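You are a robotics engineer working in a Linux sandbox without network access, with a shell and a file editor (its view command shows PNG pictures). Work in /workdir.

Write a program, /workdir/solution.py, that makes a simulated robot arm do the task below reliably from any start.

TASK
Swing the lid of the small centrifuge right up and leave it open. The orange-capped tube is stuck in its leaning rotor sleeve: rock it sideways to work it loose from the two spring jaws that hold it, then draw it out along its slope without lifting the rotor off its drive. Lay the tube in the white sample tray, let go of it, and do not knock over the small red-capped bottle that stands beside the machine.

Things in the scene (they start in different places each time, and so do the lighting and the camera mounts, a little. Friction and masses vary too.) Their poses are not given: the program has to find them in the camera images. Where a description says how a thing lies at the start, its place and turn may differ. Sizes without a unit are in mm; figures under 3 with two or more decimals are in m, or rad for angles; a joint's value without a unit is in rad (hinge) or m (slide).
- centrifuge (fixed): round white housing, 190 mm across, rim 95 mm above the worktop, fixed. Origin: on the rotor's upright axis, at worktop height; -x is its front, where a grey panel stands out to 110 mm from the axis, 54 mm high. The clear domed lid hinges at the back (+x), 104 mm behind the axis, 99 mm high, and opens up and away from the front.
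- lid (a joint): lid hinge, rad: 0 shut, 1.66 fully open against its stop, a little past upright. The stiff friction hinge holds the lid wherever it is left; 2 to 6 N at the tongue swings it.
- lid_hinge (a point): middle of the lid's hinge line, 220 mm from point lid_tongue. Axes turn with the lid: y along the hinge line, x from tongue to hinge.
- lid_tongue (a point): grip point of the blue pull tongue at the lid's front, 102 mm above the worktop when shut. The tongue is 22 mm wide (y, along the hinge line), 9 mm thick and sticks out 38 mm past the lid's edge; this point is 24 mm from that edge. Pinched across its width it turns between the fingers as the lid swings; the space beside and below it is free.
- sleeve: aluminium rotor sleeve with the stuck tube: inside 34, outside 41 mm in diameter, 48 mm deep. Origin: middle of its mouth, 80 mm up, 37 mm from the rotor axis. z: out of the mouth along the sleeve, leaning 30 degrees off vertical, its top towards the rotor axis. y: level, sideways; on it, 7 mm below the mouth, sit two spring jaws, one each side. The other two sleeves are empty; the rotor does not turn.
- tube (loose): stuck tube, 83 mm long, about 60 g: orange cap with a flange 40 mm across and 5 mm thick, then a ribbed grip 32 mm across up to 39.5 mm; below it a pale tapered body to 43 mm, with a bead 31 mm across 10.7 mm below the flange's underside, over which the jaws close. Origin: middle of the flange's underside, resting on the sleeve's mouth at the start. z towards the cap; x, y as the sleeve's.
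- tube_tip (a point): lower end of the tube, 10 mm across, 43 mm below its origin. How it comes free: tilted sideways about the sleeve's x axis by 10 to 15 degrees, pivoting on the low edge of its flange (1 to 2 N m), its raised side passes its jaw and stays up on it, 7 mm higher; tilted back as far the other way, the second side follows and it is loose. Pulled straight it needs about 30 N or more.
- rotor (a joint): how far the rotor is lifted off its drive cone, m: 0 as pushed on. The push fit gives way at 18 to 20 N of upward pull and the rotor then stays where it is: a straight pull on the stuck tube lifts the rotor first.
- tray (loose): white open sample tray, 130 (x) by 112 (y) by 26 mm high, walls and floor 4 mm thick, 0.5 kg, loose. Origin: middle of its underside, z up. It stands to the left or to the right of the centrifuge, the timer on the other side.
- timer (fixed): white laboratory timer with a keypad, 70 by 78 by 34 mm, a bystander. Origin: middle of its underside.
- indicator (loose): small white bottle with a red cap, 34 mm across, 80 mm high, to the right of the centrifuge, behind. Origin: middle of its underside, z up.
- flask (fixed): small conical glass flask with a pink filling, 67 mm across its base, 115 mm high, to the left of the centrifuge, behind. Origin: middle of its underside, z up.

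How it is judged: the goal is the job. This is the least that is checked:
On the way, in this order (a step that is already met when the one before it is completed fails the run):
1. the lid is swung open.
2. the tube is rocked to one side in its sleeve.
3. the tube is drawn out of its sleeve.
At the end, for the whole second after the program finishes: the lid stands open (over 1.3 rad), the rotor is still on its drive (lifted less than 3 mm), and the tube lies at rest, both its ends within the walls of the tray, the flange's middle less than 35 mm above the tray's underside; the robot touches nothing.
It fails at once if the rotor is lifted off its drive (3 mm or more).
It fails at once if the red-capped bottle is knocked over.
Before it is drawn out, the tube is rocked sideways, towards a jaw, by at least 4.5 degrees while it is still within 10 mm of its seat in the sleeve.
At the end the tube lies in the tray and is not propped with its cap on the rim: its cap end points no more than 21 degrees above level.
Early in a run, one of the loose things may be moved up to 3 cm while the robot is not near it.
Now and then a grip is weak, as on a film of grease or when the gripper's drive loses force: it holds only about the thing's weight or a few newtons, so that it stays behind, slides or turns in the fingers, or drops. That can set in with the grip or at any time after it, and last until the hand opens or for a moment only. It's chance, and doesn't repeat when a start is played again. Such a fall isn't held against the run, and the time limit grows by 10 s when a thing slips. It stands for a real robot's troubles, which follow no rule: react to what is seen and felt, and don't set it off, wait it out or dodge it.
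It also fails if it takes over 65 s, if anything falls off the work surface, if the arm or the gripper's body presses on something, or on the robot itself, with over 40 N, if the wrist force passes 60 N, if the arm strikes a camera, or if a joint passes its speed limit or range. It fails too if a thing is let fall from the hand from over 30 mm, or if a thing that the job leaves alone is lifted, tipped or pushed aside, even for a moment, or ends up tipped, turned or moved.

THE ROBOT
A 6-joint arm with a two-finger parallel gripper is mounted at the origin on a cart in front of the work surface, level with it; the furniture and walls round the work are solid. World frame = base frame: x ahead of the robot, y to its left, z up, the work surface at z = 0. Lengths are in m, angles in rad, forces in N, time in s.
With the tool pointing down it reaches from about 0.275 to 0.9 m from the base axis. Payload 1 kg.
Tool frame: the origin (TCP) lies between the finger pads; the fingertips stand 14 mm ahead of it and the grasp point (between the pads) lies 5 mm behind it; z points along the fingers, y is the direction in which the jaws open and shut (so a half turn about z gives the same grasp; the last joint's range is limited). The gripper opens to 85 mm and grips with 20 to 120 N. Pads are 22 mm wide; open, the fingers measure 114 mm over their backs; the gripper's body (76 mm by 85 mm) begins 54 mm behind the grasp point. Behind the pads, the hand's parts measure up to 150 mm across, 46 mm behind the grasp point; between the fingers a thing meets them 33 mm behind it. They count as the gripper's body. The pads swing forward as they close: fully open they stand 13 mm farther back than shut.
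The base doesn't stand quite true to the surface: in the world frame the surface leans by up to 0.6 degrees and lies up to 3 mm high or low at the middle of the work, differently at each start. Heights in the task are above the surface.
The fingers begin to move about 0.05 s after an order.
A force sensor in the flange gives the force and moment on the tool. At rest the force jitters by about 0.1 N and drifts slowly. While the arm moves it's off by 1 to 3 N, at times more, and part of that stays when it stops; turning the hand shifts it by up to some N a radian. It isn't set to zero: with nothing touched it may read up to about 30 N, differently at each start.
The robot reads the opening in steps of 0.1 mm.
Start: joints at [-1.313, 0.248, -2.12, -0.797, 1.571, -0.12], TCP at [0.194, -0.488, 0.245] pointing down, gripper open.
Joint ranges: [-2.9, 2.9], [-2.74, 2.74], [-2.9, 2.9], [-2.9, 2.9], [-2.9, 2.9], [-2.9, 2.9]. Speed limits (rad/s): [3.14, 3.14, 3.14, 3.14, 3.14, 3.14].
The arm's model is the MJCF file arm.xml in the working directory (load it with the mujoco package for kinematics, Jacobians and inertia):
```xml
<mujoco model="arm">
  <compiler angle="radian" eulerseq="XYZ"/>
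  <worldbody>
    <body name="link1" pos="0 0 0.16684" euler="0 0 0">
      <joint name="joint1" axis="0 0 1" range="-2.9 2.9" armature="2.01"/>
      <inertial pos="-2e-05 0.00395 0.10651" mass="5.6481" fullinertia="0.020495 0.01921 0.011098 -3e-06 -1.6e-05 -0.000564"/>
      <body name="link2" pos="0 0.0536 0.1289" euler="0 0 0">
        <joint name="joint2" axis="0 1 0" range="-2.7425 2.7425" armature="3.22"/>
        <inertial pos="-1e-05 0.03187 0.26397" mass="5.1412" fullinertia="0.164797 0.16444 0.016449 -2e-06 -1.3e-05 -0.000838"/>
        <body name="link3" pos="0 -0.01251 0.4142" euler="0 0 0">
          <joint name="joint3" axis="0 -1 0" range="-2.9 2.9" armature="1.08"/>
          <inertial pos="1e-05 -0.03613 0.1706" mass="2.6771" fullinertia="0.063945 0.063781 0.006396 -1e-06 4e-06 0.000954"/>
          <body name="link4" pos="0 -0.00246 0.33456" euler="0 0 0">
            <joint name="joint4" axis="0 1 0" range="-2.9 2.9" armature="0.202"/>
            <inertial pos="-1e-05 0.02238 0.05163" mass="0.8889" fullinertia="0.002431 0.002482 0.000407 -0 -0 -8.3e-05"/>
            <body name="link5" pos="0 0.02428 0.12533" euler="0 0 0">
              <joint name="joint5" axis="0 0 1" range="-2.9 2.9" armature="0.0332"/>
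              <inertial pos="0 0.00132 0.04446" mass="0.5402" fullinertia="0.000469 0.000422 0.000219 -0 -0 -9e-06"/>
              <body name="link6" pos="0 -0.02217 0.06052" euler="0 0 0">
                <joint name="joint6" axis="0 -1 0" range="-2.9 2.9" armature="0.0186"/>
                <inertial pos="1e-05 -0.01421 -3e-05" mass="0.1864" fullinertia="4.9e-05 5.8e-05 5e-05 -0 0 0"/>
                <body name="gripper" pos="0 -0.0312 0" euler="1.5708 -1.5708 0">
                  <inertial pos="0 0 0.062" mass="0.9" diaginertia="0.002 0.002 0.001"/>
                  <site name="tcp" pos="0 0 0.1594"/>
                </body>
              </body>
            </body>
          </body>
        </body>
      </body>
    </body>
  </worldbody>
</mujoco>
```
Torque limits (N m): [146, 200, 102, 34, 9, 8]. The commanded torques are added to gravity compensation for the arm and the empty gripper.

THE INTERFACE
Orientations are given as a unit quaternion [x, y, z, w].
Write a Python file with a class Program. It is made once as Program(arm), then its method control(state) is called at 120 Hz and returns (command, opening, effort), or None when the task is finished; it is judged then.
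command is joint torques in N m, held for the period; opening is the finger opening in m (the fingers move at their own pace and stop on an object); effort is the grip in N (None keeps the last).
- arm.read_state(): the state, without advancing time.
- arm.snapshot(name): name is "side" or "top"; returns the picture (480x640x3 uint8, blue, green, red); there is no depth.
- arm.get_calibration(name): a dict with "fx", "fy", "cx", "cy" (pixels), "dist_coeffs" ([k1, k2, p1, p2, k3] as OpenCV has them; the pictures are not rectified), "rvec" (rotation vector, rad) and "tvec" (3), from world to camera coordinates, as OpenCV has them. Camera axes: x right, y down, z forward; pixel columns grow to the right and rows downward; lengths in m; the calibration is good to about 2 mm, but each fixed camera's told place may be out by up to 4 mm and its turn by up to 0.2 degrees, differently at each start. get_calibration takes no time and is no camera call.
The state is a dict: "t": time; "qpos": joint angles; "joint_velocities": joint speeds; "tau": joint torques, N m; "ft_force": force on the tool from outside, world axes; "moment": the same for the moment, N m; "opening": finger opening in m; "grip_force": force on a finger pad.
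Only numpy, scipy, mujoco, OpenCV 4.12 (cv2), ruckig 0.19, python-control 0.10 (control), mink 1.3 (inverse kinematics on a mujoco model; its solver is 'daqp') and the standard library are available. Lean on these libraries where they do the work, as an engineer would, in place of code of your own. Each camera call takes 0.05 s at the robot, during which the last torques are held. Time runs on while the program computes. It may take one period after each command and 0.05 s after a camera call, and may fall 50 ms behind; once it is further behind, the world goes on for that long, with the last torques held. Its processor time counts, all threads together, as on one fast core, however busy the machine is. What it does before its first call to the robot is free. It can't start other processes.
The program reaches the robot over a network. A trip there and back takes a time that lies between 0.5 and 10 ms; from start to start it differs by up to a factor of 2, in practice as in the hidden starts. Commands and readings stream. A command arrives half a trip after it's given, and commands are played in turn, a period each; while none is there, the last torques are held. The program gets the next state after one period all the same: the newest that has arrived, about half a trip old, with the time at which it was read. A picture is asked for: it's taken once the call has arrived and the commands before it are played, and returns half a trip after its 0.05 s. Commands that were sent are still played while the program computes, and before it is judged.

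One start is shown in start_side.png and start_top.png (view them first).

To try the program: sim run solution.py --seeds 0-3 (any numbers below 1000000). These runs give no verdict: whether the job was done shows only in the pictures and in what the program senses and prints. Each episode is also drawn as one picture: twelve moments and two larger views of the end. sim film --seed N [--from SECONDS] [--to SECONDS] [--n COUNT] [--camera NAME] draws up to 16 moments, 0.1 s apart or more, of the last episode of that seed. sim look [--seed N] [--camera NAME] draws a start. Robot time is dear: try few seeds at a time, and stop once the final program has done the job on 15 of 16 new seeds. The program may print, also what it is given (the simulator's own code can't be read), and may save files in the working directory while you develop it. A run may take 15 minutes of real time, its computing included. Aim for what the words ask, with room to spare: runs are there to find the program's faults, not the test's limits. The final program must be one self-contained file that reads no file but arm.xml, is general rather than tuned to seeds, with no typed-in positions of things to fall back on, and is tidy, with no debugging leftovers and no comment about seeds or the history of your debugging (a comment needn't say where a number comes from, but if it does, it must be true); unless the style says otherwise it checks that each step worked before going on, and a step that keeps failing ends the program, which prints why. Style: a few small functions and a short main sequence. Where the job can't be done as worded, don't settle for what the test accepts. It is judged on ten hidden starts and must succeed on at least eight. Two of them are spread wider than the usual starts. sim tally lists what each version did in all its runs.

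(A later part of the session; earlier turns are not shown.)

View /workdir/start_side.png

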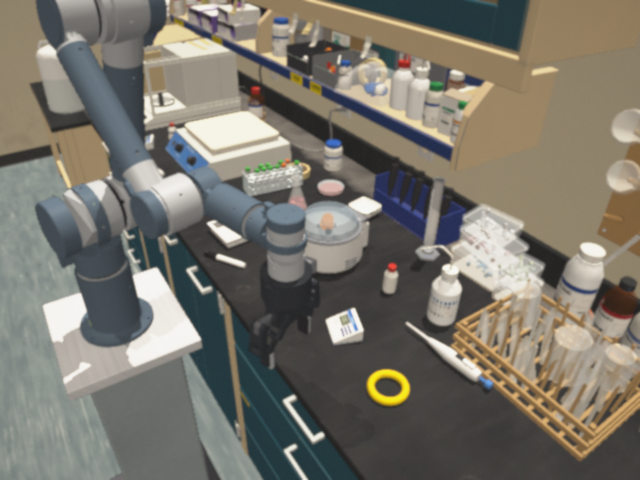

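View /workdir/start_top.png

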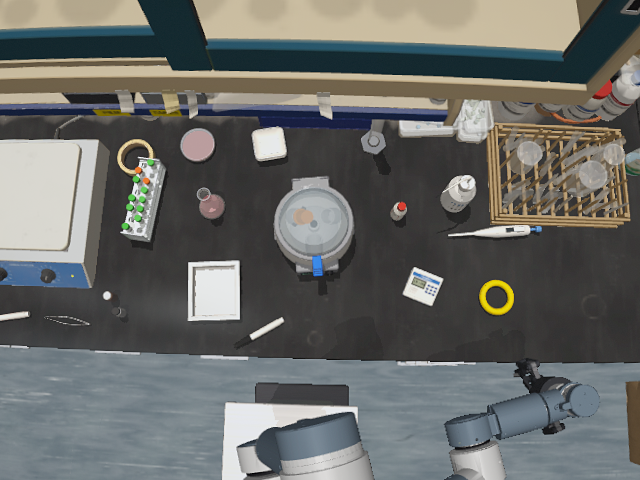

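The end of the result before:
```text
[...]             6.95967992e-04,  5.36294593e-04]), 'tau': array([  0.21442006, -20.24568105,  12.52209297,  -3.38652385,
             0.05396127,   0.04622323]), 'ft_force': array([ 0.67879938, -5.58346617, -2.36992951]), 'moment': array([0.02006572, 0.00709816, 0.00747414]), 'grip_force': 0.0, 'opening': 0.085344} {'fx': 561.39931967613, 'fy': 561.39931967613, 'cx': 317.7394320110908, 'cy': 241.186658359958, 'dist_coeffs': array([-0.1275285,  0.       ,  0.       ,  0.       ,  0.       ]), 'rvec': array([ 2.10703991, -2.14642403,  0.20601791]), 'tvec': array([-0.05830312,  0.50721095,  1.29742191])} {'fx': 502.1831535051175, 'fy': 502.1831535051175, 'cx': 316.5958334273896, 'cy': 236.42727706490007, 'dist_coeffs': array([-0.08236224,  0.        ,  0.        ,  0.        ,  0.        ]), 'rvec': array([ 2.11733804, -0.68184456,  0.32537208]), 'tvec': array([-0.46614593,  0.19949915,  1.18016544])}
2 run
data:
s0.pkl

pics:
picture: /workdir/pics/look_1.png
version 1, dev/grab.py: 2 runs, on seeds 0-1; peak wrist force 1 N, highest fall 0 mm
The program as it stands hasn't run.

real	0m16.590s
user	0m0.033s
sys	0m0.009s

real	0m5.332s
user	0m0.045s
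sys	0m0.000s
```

```bash
cd /workdir; rm data/*; cat > dev/grab.py <<'E'
import numpy as np, cv2, pickle, time, os
class Program:
    def __init__(s, arm):
        s.arm=arm
    def control(s, st):
        a=s.arm
        d={n:(a.snapshot(n),a.get_calibration(n)) for n in('top','side')}
        k=int(abs(d['top'][1]['tvec'][0])*1e7)
        pickle.dump(d,open(f'/workdir/data/s{k}.pkl','wb'))
        print('KEY',k)
        return None
E
sim run dev/grab.py --seeds 0-15 > dev/grab.log; grep -E "seed|KEY" dev/grab.log | paste - - | head -20; ls data
```

View /workdir/pics/look_1.png

```text
seed 0: ran (1.4 s)	    KEY 465854
seed 1: ran (1.4 s)	    KEY 583031
seed 2: ran (1.4 s)	    KEY 474282
seed 3: ran (1.4 s)	    KEY 684420
seed 4: ran (1.4 s)	    KEY 328290
seed 5: ran (1.4 s)	    KEY 450349
seed 6: ran (1.4 s)	    KEY 982425
seed 7: ran (1.4 s)	    KEY 762019
seed 8: ran (1.4 s)	    KEY 203344
seed 9: ran (1.4 s)	    KEY 839765
seed 10: ran (1.4 s)	    KEY 198674
seed 11: ran (1.4 s)	    KEY 664209
seed 12: ran (1.4 s)	    KEY 753937
seed 13: ran (1.4 s)	    KEY 439005
seed 14: ran (1.4 s)	    KEY 564554
seed 15: ran (1.4 s)	    KEY 805446
s198674.pkl
s203344.pkl
s328290.pkl
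s439005.pkl
s450349.pkl
s465854.pkl
s474282.pkl
s564554.pkl
s583031.pkl
s664209.pkl
s684420.pkl
s753937.pkl
s762019.pkl
s805446.pkl
s839765.pkl
s982425.pkl
```

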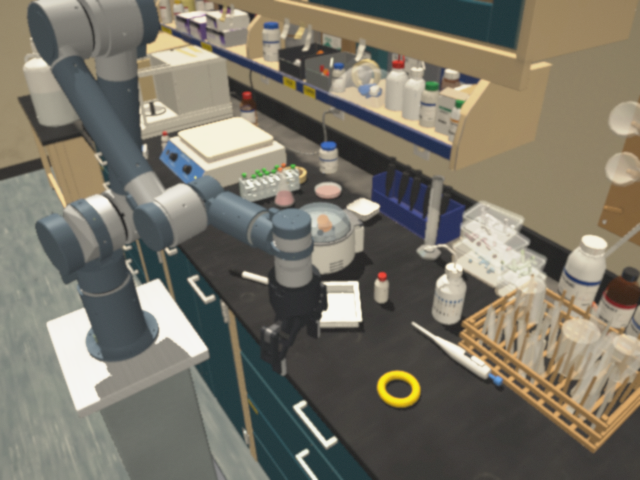

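```bash
cd /workdir; grep KEY dev/grab.log | awk '{print $2}' | { i=0; while read k; do mv data/s$k.pkl data/start$i.pkl; i=$((i+1)); done; }
cat > dev/mont.py <<'E'
import pickle,cv2,numpy as np
T=[];S=[]
for i in range(16):
    d=pickle.load(open(f'data/start{i}.pkl','rb'))
    T.append(cv2.resize(d['top'][0][120:360,150:470],None,fx=1.5,fy=1.5,interpolation=cv2.INTER_CUBIC))
    S.append(cv2.resize(d['side'][0][170:320,240:440],None,fx=2.4,fy=2.4,interpolation=cv2.INTER_CUBIC))
    if i<3:
      for n in('top','side'):
        c=d[n][1];R=cv2.Rodrigues(c['rvec'])[0];print(n,-R.T@c['tvec'])
g=lambda L:np.vstack([np.hstack(L[i:i+4]) for i in range(0,16,4)])
cv2.imwrite('pics/T.png',g(T));cv2.imwrite('pics/S.png',g(S))
d=pickle.load(open(f'data/start0.pkl','rb'))
cv2.imwrite('pics/z.png',cv2.resize(d['top'][0][160:340,170:430],None,fx=5,fy=5,interpolation=cv2.INTER_CUBIC))
E
python dev/mont.py
```

View /workdir/pics/T.png

View /workdir/pics/S.png

View /workdir/pics/z.png

```text
top [ 0.24369278 -0.05312252  1.37282465]
side [-0.11434911 -0.96618083  0.82261494]
top [ 0.25703373 -0.05617806  1.36921273]
side [-0.08991777 -0.95592277  0.85323434]
top [ 0.22777208 -0.0731617   1.39262098]
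side [-0.09391466 -0.96849098  0.83459376]
```

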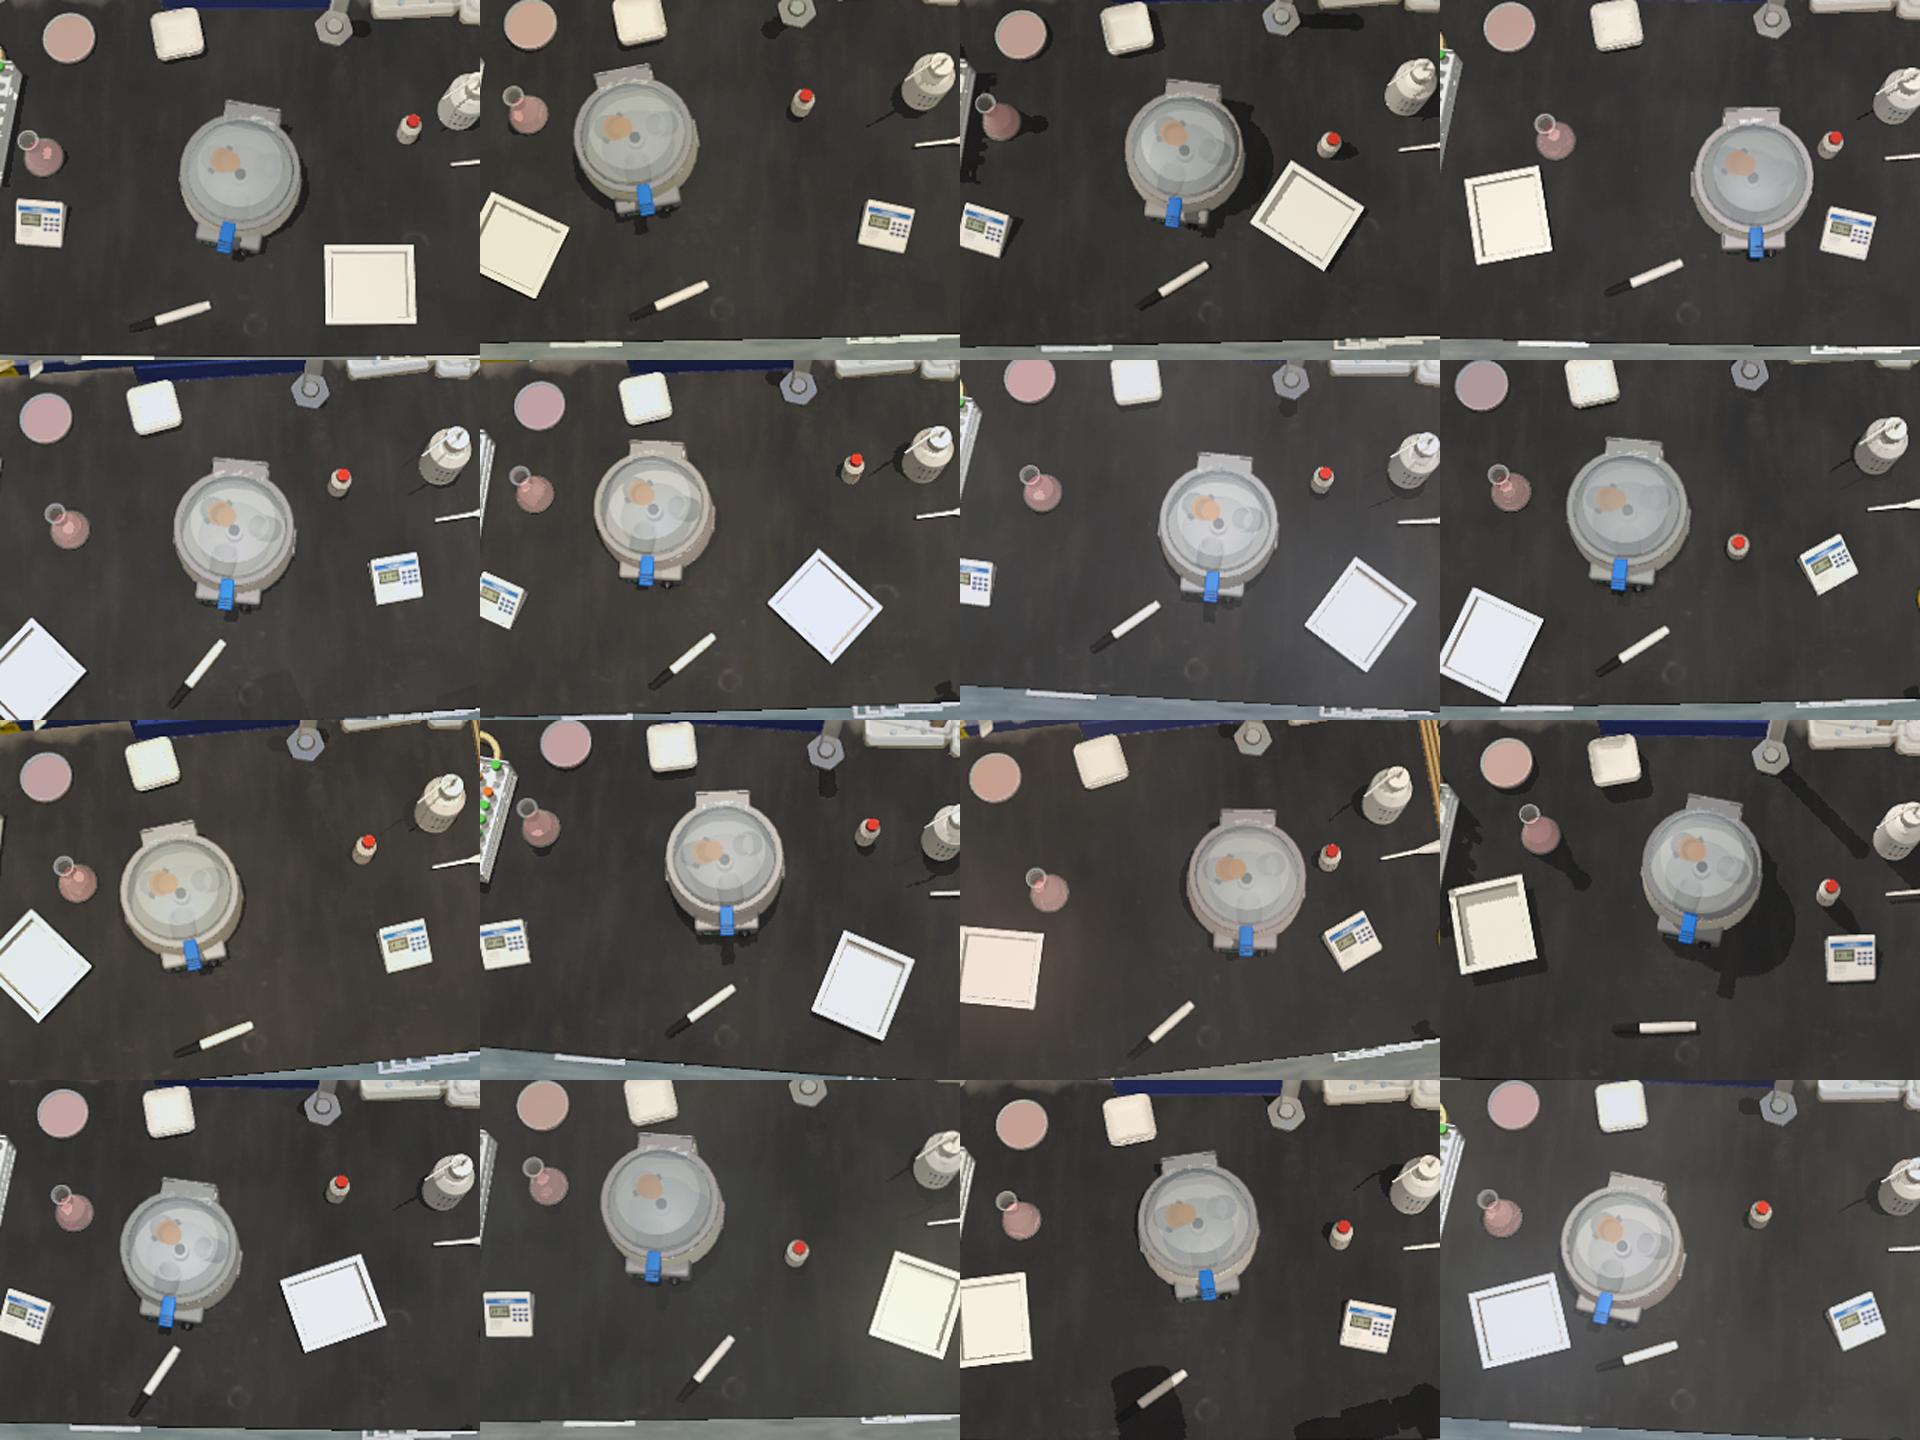

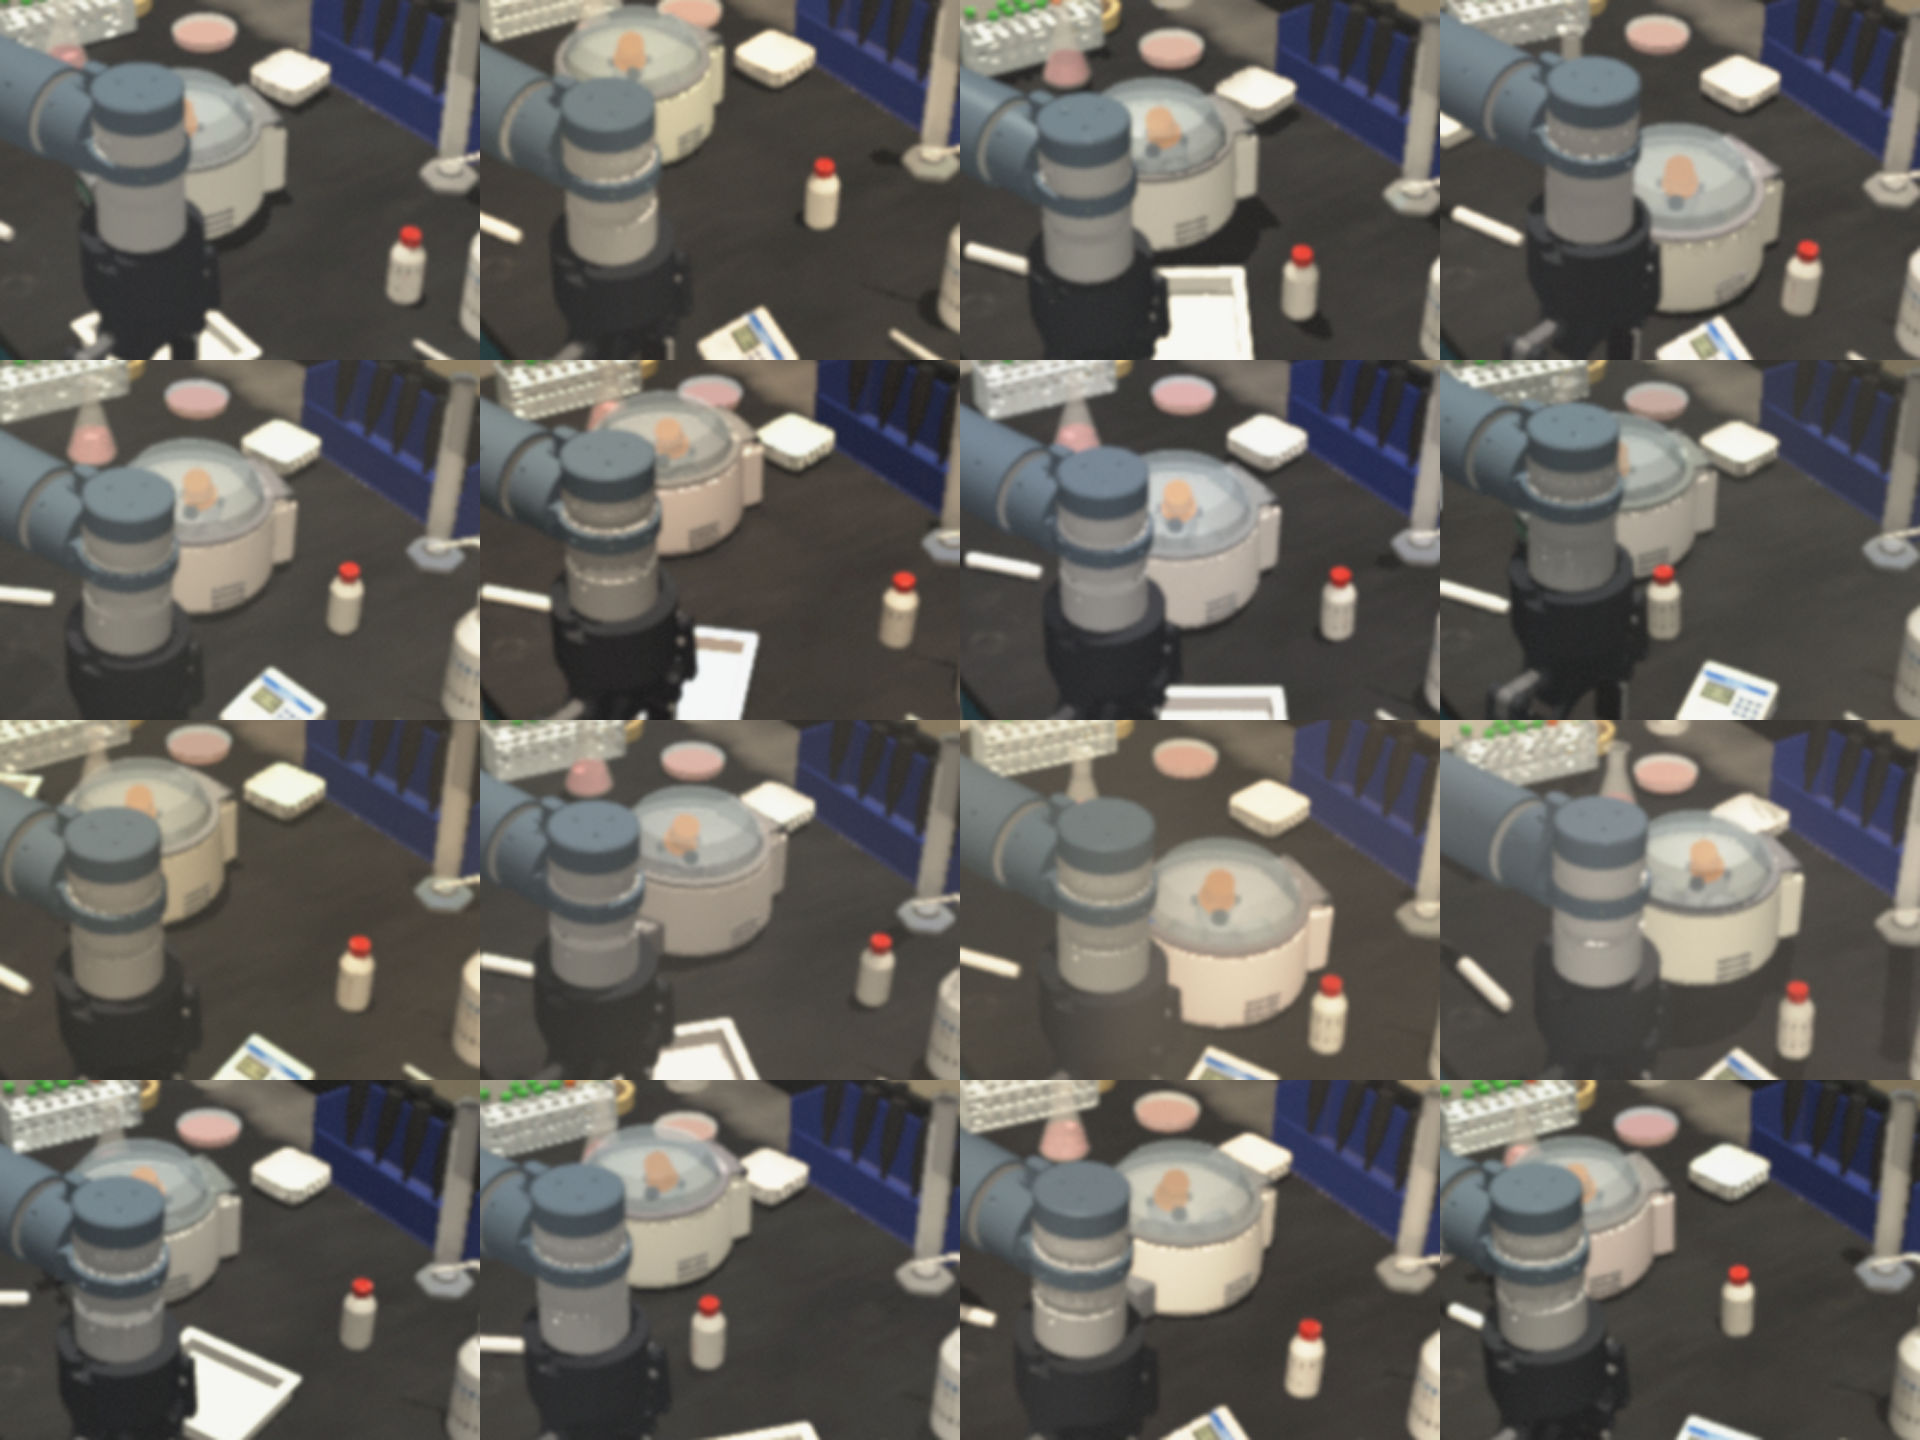

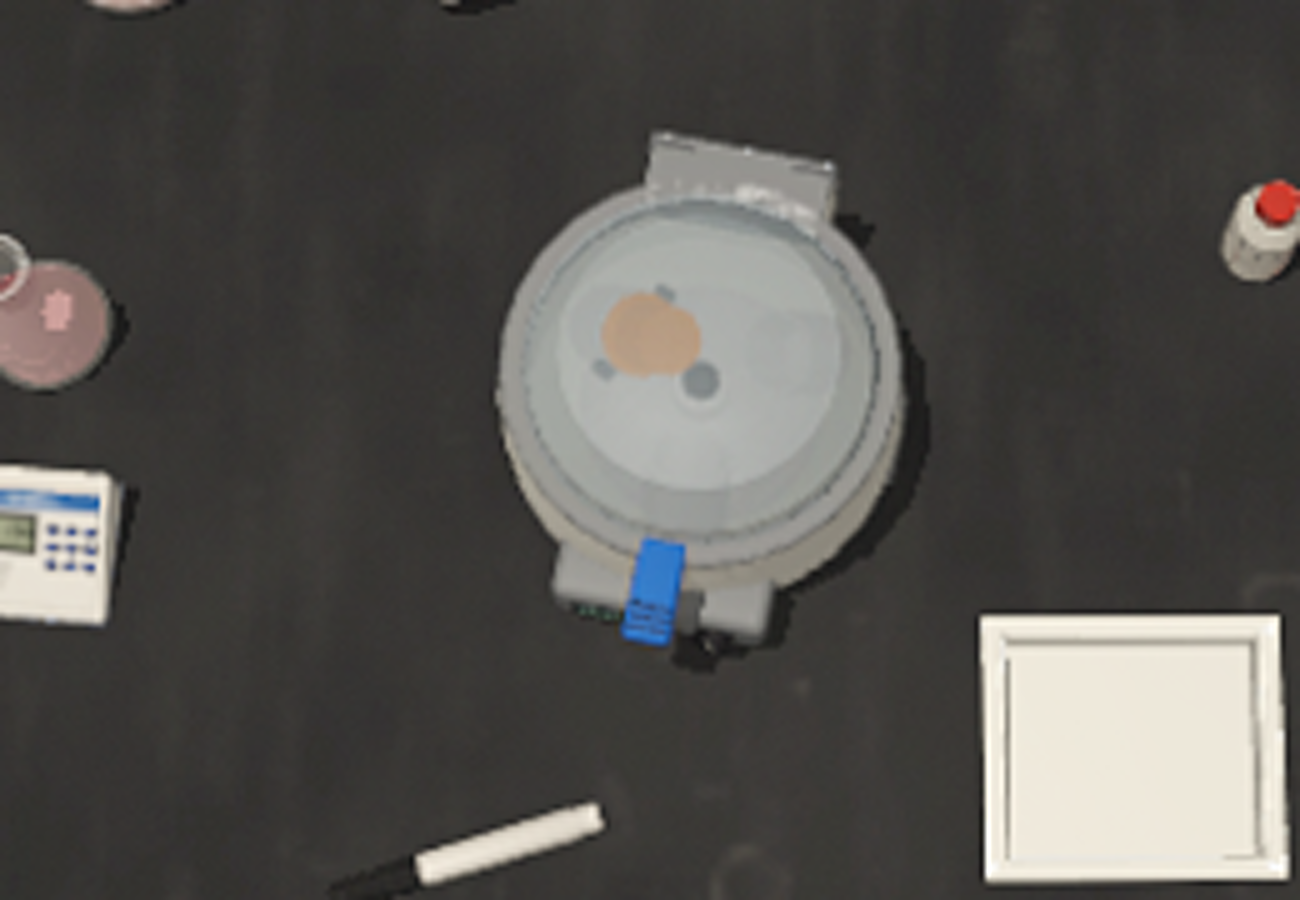

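```bash
cd /workdir; cat > dev/ident.py <<'E'
import numpy as np, mujoco, pickle
class Program:
    def __init__(s, arm):
        s.m=mujoco.MjModel.from_xml_path('arm.xml'); s.d=mujoco.MjData(s.m); s.L=[]; s.q0=None; s.k=0
        s.key=int(abs(arm.get_calibration('top')['tvec'][0])*1e7)
    def control(s, st):
        t=s.k/120; s.k+=1
        q,v=st['qpos'],st['joint_velocities']
        if s.q0 is None: s.q0=q.copy()
        if t>7:
            pickle.dump(s.L,open(f'data/id{s.key}.pkl','wb')); return None
        w=np.array([1.8,1.8,2.7,2.7,3.6,3.6]); A=np.array([.15,-.12,.12,-.2,.25,.4])
        r=s.q0+A*(1-np.cos(w*t)); rv=A*w*np.sin(w*t); ra=A*w*w*np.cos(w*t)
        s.d.qpos[:]=q; mujoco.mj_forward(s.m,s.d); M=np.zeros((6,6)); mujoco.mj_fullM(s.m,M,s.d.qM) if hasattr(s.d,'qM') else mujoco.mj_fullM(s.m,s.d,M)
        u=M@(ra+400*(r-q)+30*(rv-v))
        if 5<t<6: u=u+np.array([1,1,1,.3,.1,.1])*np.random.choice([-1,1],6)
        s.L.append(dict(st,u=u,r=r,tt=t))
        return u,(0.085 if t<1 or t>3 else 0.0),20
E
python -c "import mujoco;print(mujoco.__version__, mujoco.mj_fullM.__doc__)"; sim run dev/ident.py --seeds 0-1; python -c "import matplotlib; print(matplotlib.__version__)"
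```

```text
3.10.0 mj_fullM(m: mujoco._structs.MjModel, d: mujoco._structs.MjData, dst: typing.Annotated[numpy.typing.NDArray[numpy.float64], "[m, n]", "flags.writeable", "flags.c_contiguous"]) -> None

Convert sparse inertia matrix into full (i.e. dense) matrix.

seed 0: stopped at 0.00 s: the program stopped with an error, or used up its computing time (0.0 s)
  peaks (forces smoothed over 0.04 s; joint_speed as a share of its limit): {'wrist_N': 0.0, 'joint_speed': 0.0}
  printed:
    Traceback (most recent call last):
      File "/workdir/dev/ident.py", line 14, in control
        s.d.qpos[:]=q; mujoco.mj_forward(s.m,s.d); M=np.zeros((6,6)); mujoco.mj_fullM(s.m,M,s.d.qM) if hasattr(s.d,'qM') else mujoco.mj_fullM(s.m,s.d,M)
                                                                      ~~~~~~~~~~~~~~~^^^^^^^^^^^^^^
    TypeError: mj_fullM(): incompatible function arguments. The following argument types are supported:
        1. (m: mujoco._structs.MjModel, d: mujoco._structs.MjData, dst: typing.Annotated[numpy.typing.NDArray[numpy.float64], "[m, n]", "flags.writeable", "flags.c_contiguous"]) -> None
    
    Invoked with: <mujoco._structs.MjModel object at 0x7f57005917f0>, array([[0., 0., 0., 0., 0., 0.],
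           [0., 0., 0., 0., 0., 0.],
           [0., 0., 0., 0., 0., 0.],
           [0., 0., 0., 0., 0., 0.],
           [0., 0., 0., 0., 0., 0.],
           [0., 0., 0., 0., 0., 0.]]), array([ 2.84772975e+00,  4.75068529e+00, -1.35084855e-01,  1.78794257e+00,
           -4.12548625e-01, -4.61434423e-02,  2.74691948e-01, -1.78688666e-01,
            1.67184801e-01,  7.29160568e-03,  4.76958413e-02, -5.95177829e-07,
            1.49884995e-06, -1.86962145e-06,  5.69341513e-02,  1.96580002e-02,
            2.13369814e-07, -4.64290830e-08,  3.75791533e-07,  1.81691903e-07,
           -1.05490647e-03])
seed 1: stopped at 0.00 s: the program stopped with an error, or used up its computing time (0.0 s)
  peaks (forces smoothed over 0.04 s; joint_speed as a share of its limit): {'wrist_N': 0.0, 'joint_speed': 0.0}
  printed:
    Traceback (most recent call last):
      File "/workdir/dev/ident.py", line 14, in control
        s.d.qpos[:]=q; mujoco.mj_forward(s.m,s.d); M=np.zeros((6,6)); mujoco.mj_fullM(s.m,M,s.d.qM) if hasattr(s.d,'qM') else mujoco.mj_fullM(s.m,s.d,M)
                                                                      ~~~~~~~~~~~~~~~^^^^^^^^^^^^^^
    TypeError: mj_fullM(): incompatible function arguments. The following argument types are supported:
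        1. (m: mujoco._structs.MjModel, d: mujoco._structs.MjData, dst: typing.Annotated[numpy.typing.NDArray[numpy.float64], "[m, n]", "flags.writeable", "flags.c_contiguous"]) -> None
    
    Invoked with: <mujoco._structs.MjModel object at 0x7f51fe2a36f0>, array([[0., 0., 0., 0., 0., 0.],
           [0., 0., 0., 0., 0., 0.],
           [0., 0., 0., 0., 0., 0.],
           [0., 0., 0., 0., 0., 0.],
           [0., 0., 0., 0., 0., 0.],
           [0., 0., 0., 0., 0., 0.]]), array([ 2.84777063e+00,  4.75071209e+00, -1.35083055e-01,  1.78794144e+00,
           -4.12561462e-01, -4.61413621e-02,  2.74691948e-01, -1.78688103e-01,
            1.67188787e-01,  7.29076892e-03,  4.76958413e-02,  5.84164670e-07,
           -1.17271575e-06,  1.41422852e-06,  5.69352399e-02,  1.96580002e-02,
            2.13369265e-07, -1.07451355e-07,  4.36749211e-07,  1.20780722e-07,
           -1.05490646e-03])
2 run
3.11.2
```

```bash
cd /workdir; sed -i "s/mujoco.mj_fullM(s.m,M,s.d.qM) if hasattr(s.d,'qM') else //" dev/ident.py; sim run dev/ident.py --seeds 0-1
cat > dev/fit.py <<'E'
import pickle,glob,numpy as np,mujoco,matplotlib.pyplot as plt
from scipy.signal import savgol_filter as sg
m=mujoco.MjModel.from_xml_path('arm.xml');d=mujoco.MjData(m)
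fs=glob.glob('data/id*.pkl');fig,ax=plt.subplots(6,4,figsize=(20,14))
for n,f in enumerate(fs):
    L=pickle.load(open(f,'rb'));G=lambda k:np.array([l[k] for l in L])
    t,q,v,u,tau=G('t'),G('qpos'),G('joint_velocities'),G('u'),G('tau')
    print(f,(G('tt')-t)[[1,2,3,50,51,52,400]],np.diff(t)[:10])
    a=sg(v,11,2,deriv=1,delta=1/120,axis=0);I=[];g=[]
    for i in range(len(t)):
        d.qpos[:]=q[i];d.qvel[:]=v[i];d.qacc[:]=a[i];mujoco.mj_inverse(m,d);I.append(d.qfrc_inverse.copy())
        d.qvel[:]=0;mujoco.mj_forward(m,d);g.append(d.qfrc_bias.copy())
    I=np.array(I);g=np.array(g);fr=u+g-I
    s=(t>5.05)&(t<6)
    print('lag',[round(np.corrcoef(np.diff(np.roll(u,k,0)[s,4]),np.diff((tau-g)[s,4]))[0,1],2) for k in range(5)])
    dv=np.gradient(v[:,5]);dv=np.r_[0,np.diff(v[:,5])]
    print('resp',np.linalg.lstsq(np.c_[np.array([np.roll(u[:,5],k) for k in range(6)]).T,np.ones(len(t)),np.sign(v[:,5])][s],dv[s]*120*.0196,rcond=None)[0].round(2))
    for j in range(6):
        s=t<5
        ax[j,n].plot(v[s,j],fr[s,j],'.',ms=2);ax[j,2].plot(t,(G('r')-q)[:,j])
        print(j,np.linalg.lstsq(np.c_[np.sign(v[s,j]),v[s,j],np.ones(s.sum())],fr[s,j],rcond=None)[0].round(3))
    ax[0,3].plot(t,G('opening'));ax[1,3].plot(t,G('grip_force'));ax[2+n,3].plot(t,G('ft_force'));ax[4+n,3].plot(t,G('moment'))
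plt.tight_layout();plt.savefig('pics/p.png',dpi=80)
E
python dev/fit.py
```

View /workdir/pics/p.png

```text
seed 0: ran (8.31 s)
  peaks (forces smoothed over 0.04 s; joint_speed as a share of its limit): {'wrist_N': 2.12, 'joint_speed': 0.47}
seed 1: ran (8.31 s)
  peaks (forces smoothed over 0.04 s; joint_speed as a share of its limit): {'wrist_N': 2.11, 'joint_speed': 0.47}
seed 0 drawn, picture: /workdir/pics/film_22_0.png
seed 1 drawn, picture: /workdir/pics/film_22_1.png
2 run
data/id465854.pkl [ 3.33333333e-05 -3.33333333e-05  0.00000000e+00 -3.33333333e-05
  0.00000000e+00  3.33333333e-05  3.33333333e-05] [0.0083 0.0084 0.0083 0.0083 0.0084 0.0083 0.0083 0.0084 0.0083 0.0083]
lag [np.float64(-0.46), np.float64(0.87), np.float64(-0.41), np.float64(0.08), np.float64(-0.08)]
resp [-0.04  0.86 -0.13 -0.17 -0.16 -0.09  0.01 -0.12]
0 [ 3.148 10.62   0.178]
1 [ 4.247 19.214 -0.061]
2 [2.299 6.447 0.087]
3 [ 0.884  2.286 -0.038]
4 [0.27  0.601 0.002]
5 [0.151 0.296 0.005]
data/id583031.pkl [ 3.33333333e-05 -3.33333333e-05  0.00000000e+00 -3.33333333e-05
  0.00000000e+00  3.33333333e-05  3.33333333e-05] [0.0083 0.0084 0.0083 0.0083 0.0084 0.0083 0.0083 0.0084 0.0083 0.0083]
lag [np.float64(-0.46), np.float64(0.85), np.float64(-0.36), np.float64(0.05), np.float64(-0.05)]
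resp [-0.06  0.79 -0.17 -0.13 -0.14 -0.16  0.03 -0.07]
0 [3.354 9.737 0.124]
1 [ 4.364 18.53  -0.073]
2 [2.424e+00 5.975e+00 4.000e-03]
3 [ 0.917  2.211 -0.022]
4 [0.274 0.595 0.009]
5 [0.156 0.292 0.004]
```

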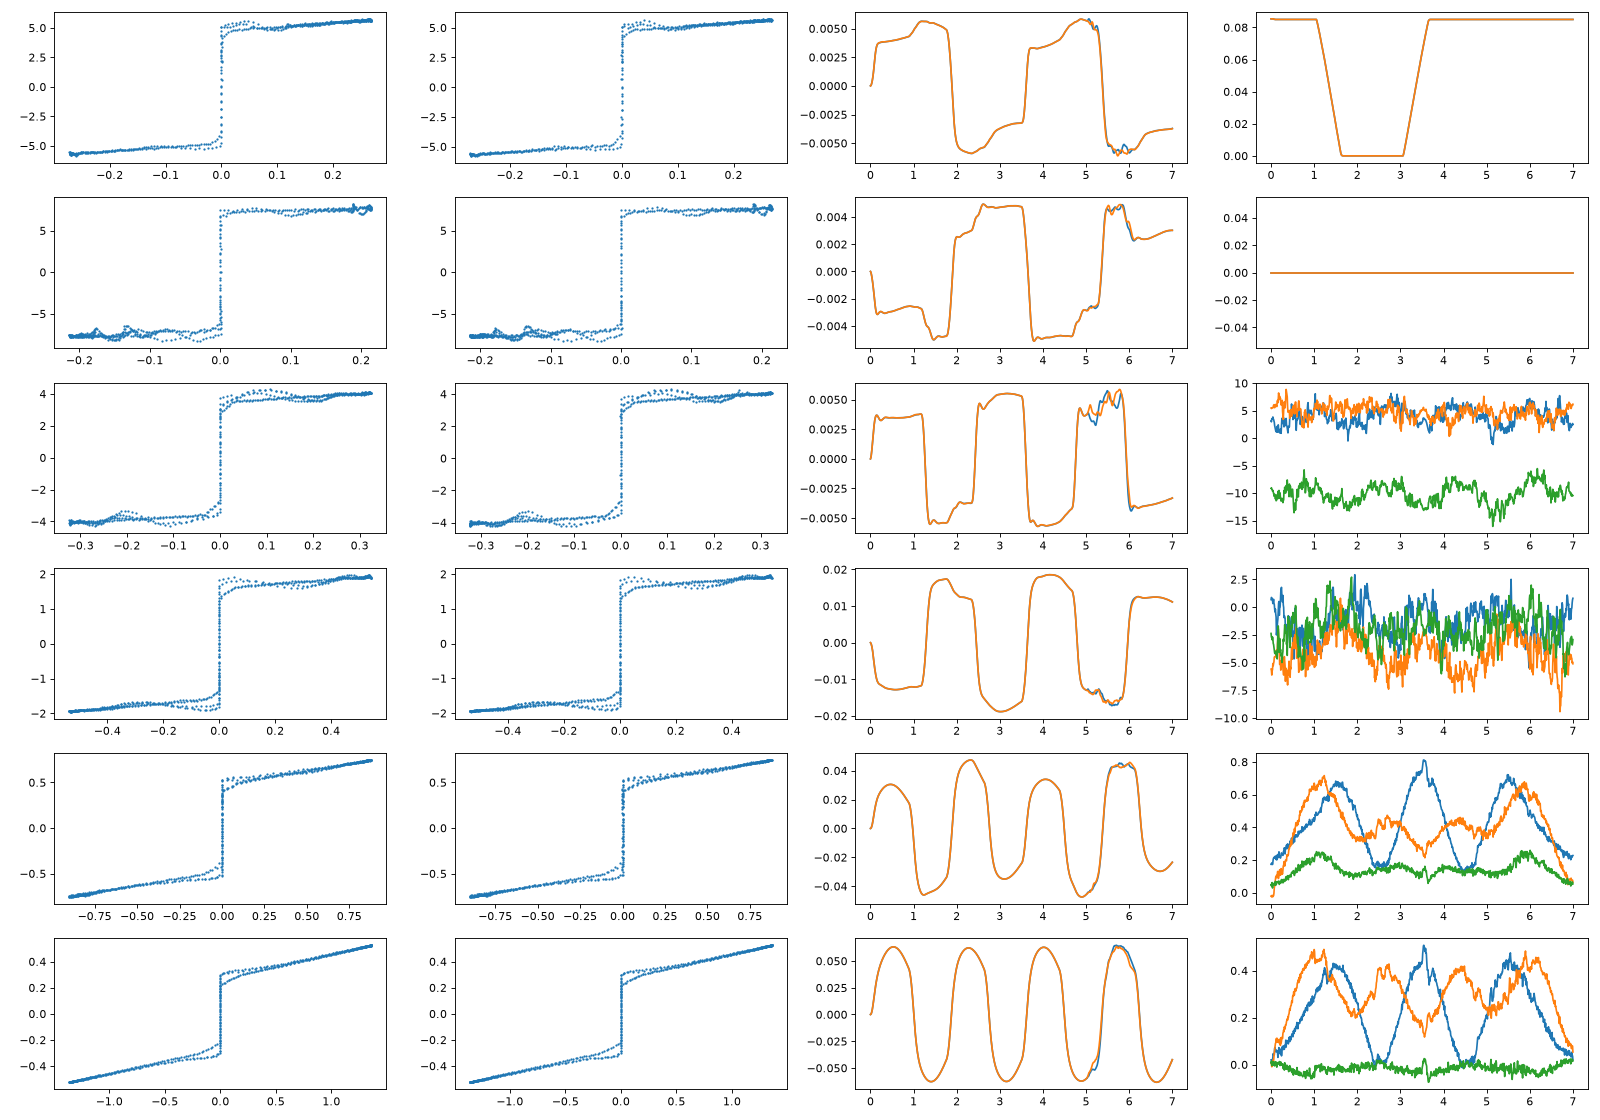

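```bash
cd /workdir; cat > dev/ortho.py <<'E'
import pickle,cv2,numpy as np
def ortho(img,c,z,x0,y0,nx,ny,res):
    R=cv2.Rodrigues(c['rvec'])[0];K=np.array([[c['fx'],0,c['cx']],[0,c['fy'],c['cy']],[0,0,1]])
    H=np.c_[-R[:,1]*res,-R[:,0]*res,R@[x0,y0,z]+c['tvec']]
    mx,my=cv2.initUndistortRectifyMap(K,c['dist_coeffs'],np.linalg.inv(H),np.eye(3),(ny,nx),cv2.CV_32FC1)
    return cv2.remap(img,mx,my,cv2.INTER_CUBIC)
if __name__=='__main__':
    L=[]
    for i in (2,6,11,13,10,15):
        d=pickle.load(open(f'data/start{i}.pkl','rb'))
        L.append(ortho(*d['top'],0.1,0.70,0.13,640,640,0.00058))
    cv2.imwrite('pics/z.png',np.vstack([np.hstack(L[:3]),np.hstack(L[3:])]))
    d=pickle.load(open(f'data/start0.pkl','rb'))
    o=ortho(*d['top'],0,1.0,0.7,900,1400,0.001)
    cv2.imwrite('pics/o.png',o)
    cv2.imwrite('pics/both.png',cv2.resize(np.hstack([d['top'][0],d['side'][0]]),None,fx=1.5,fy=1.5))
E
python dev/ortho.py
```

View /workdir/pics/z.png

View /workdir/pics/o.png

View /workdir/pics/both.png

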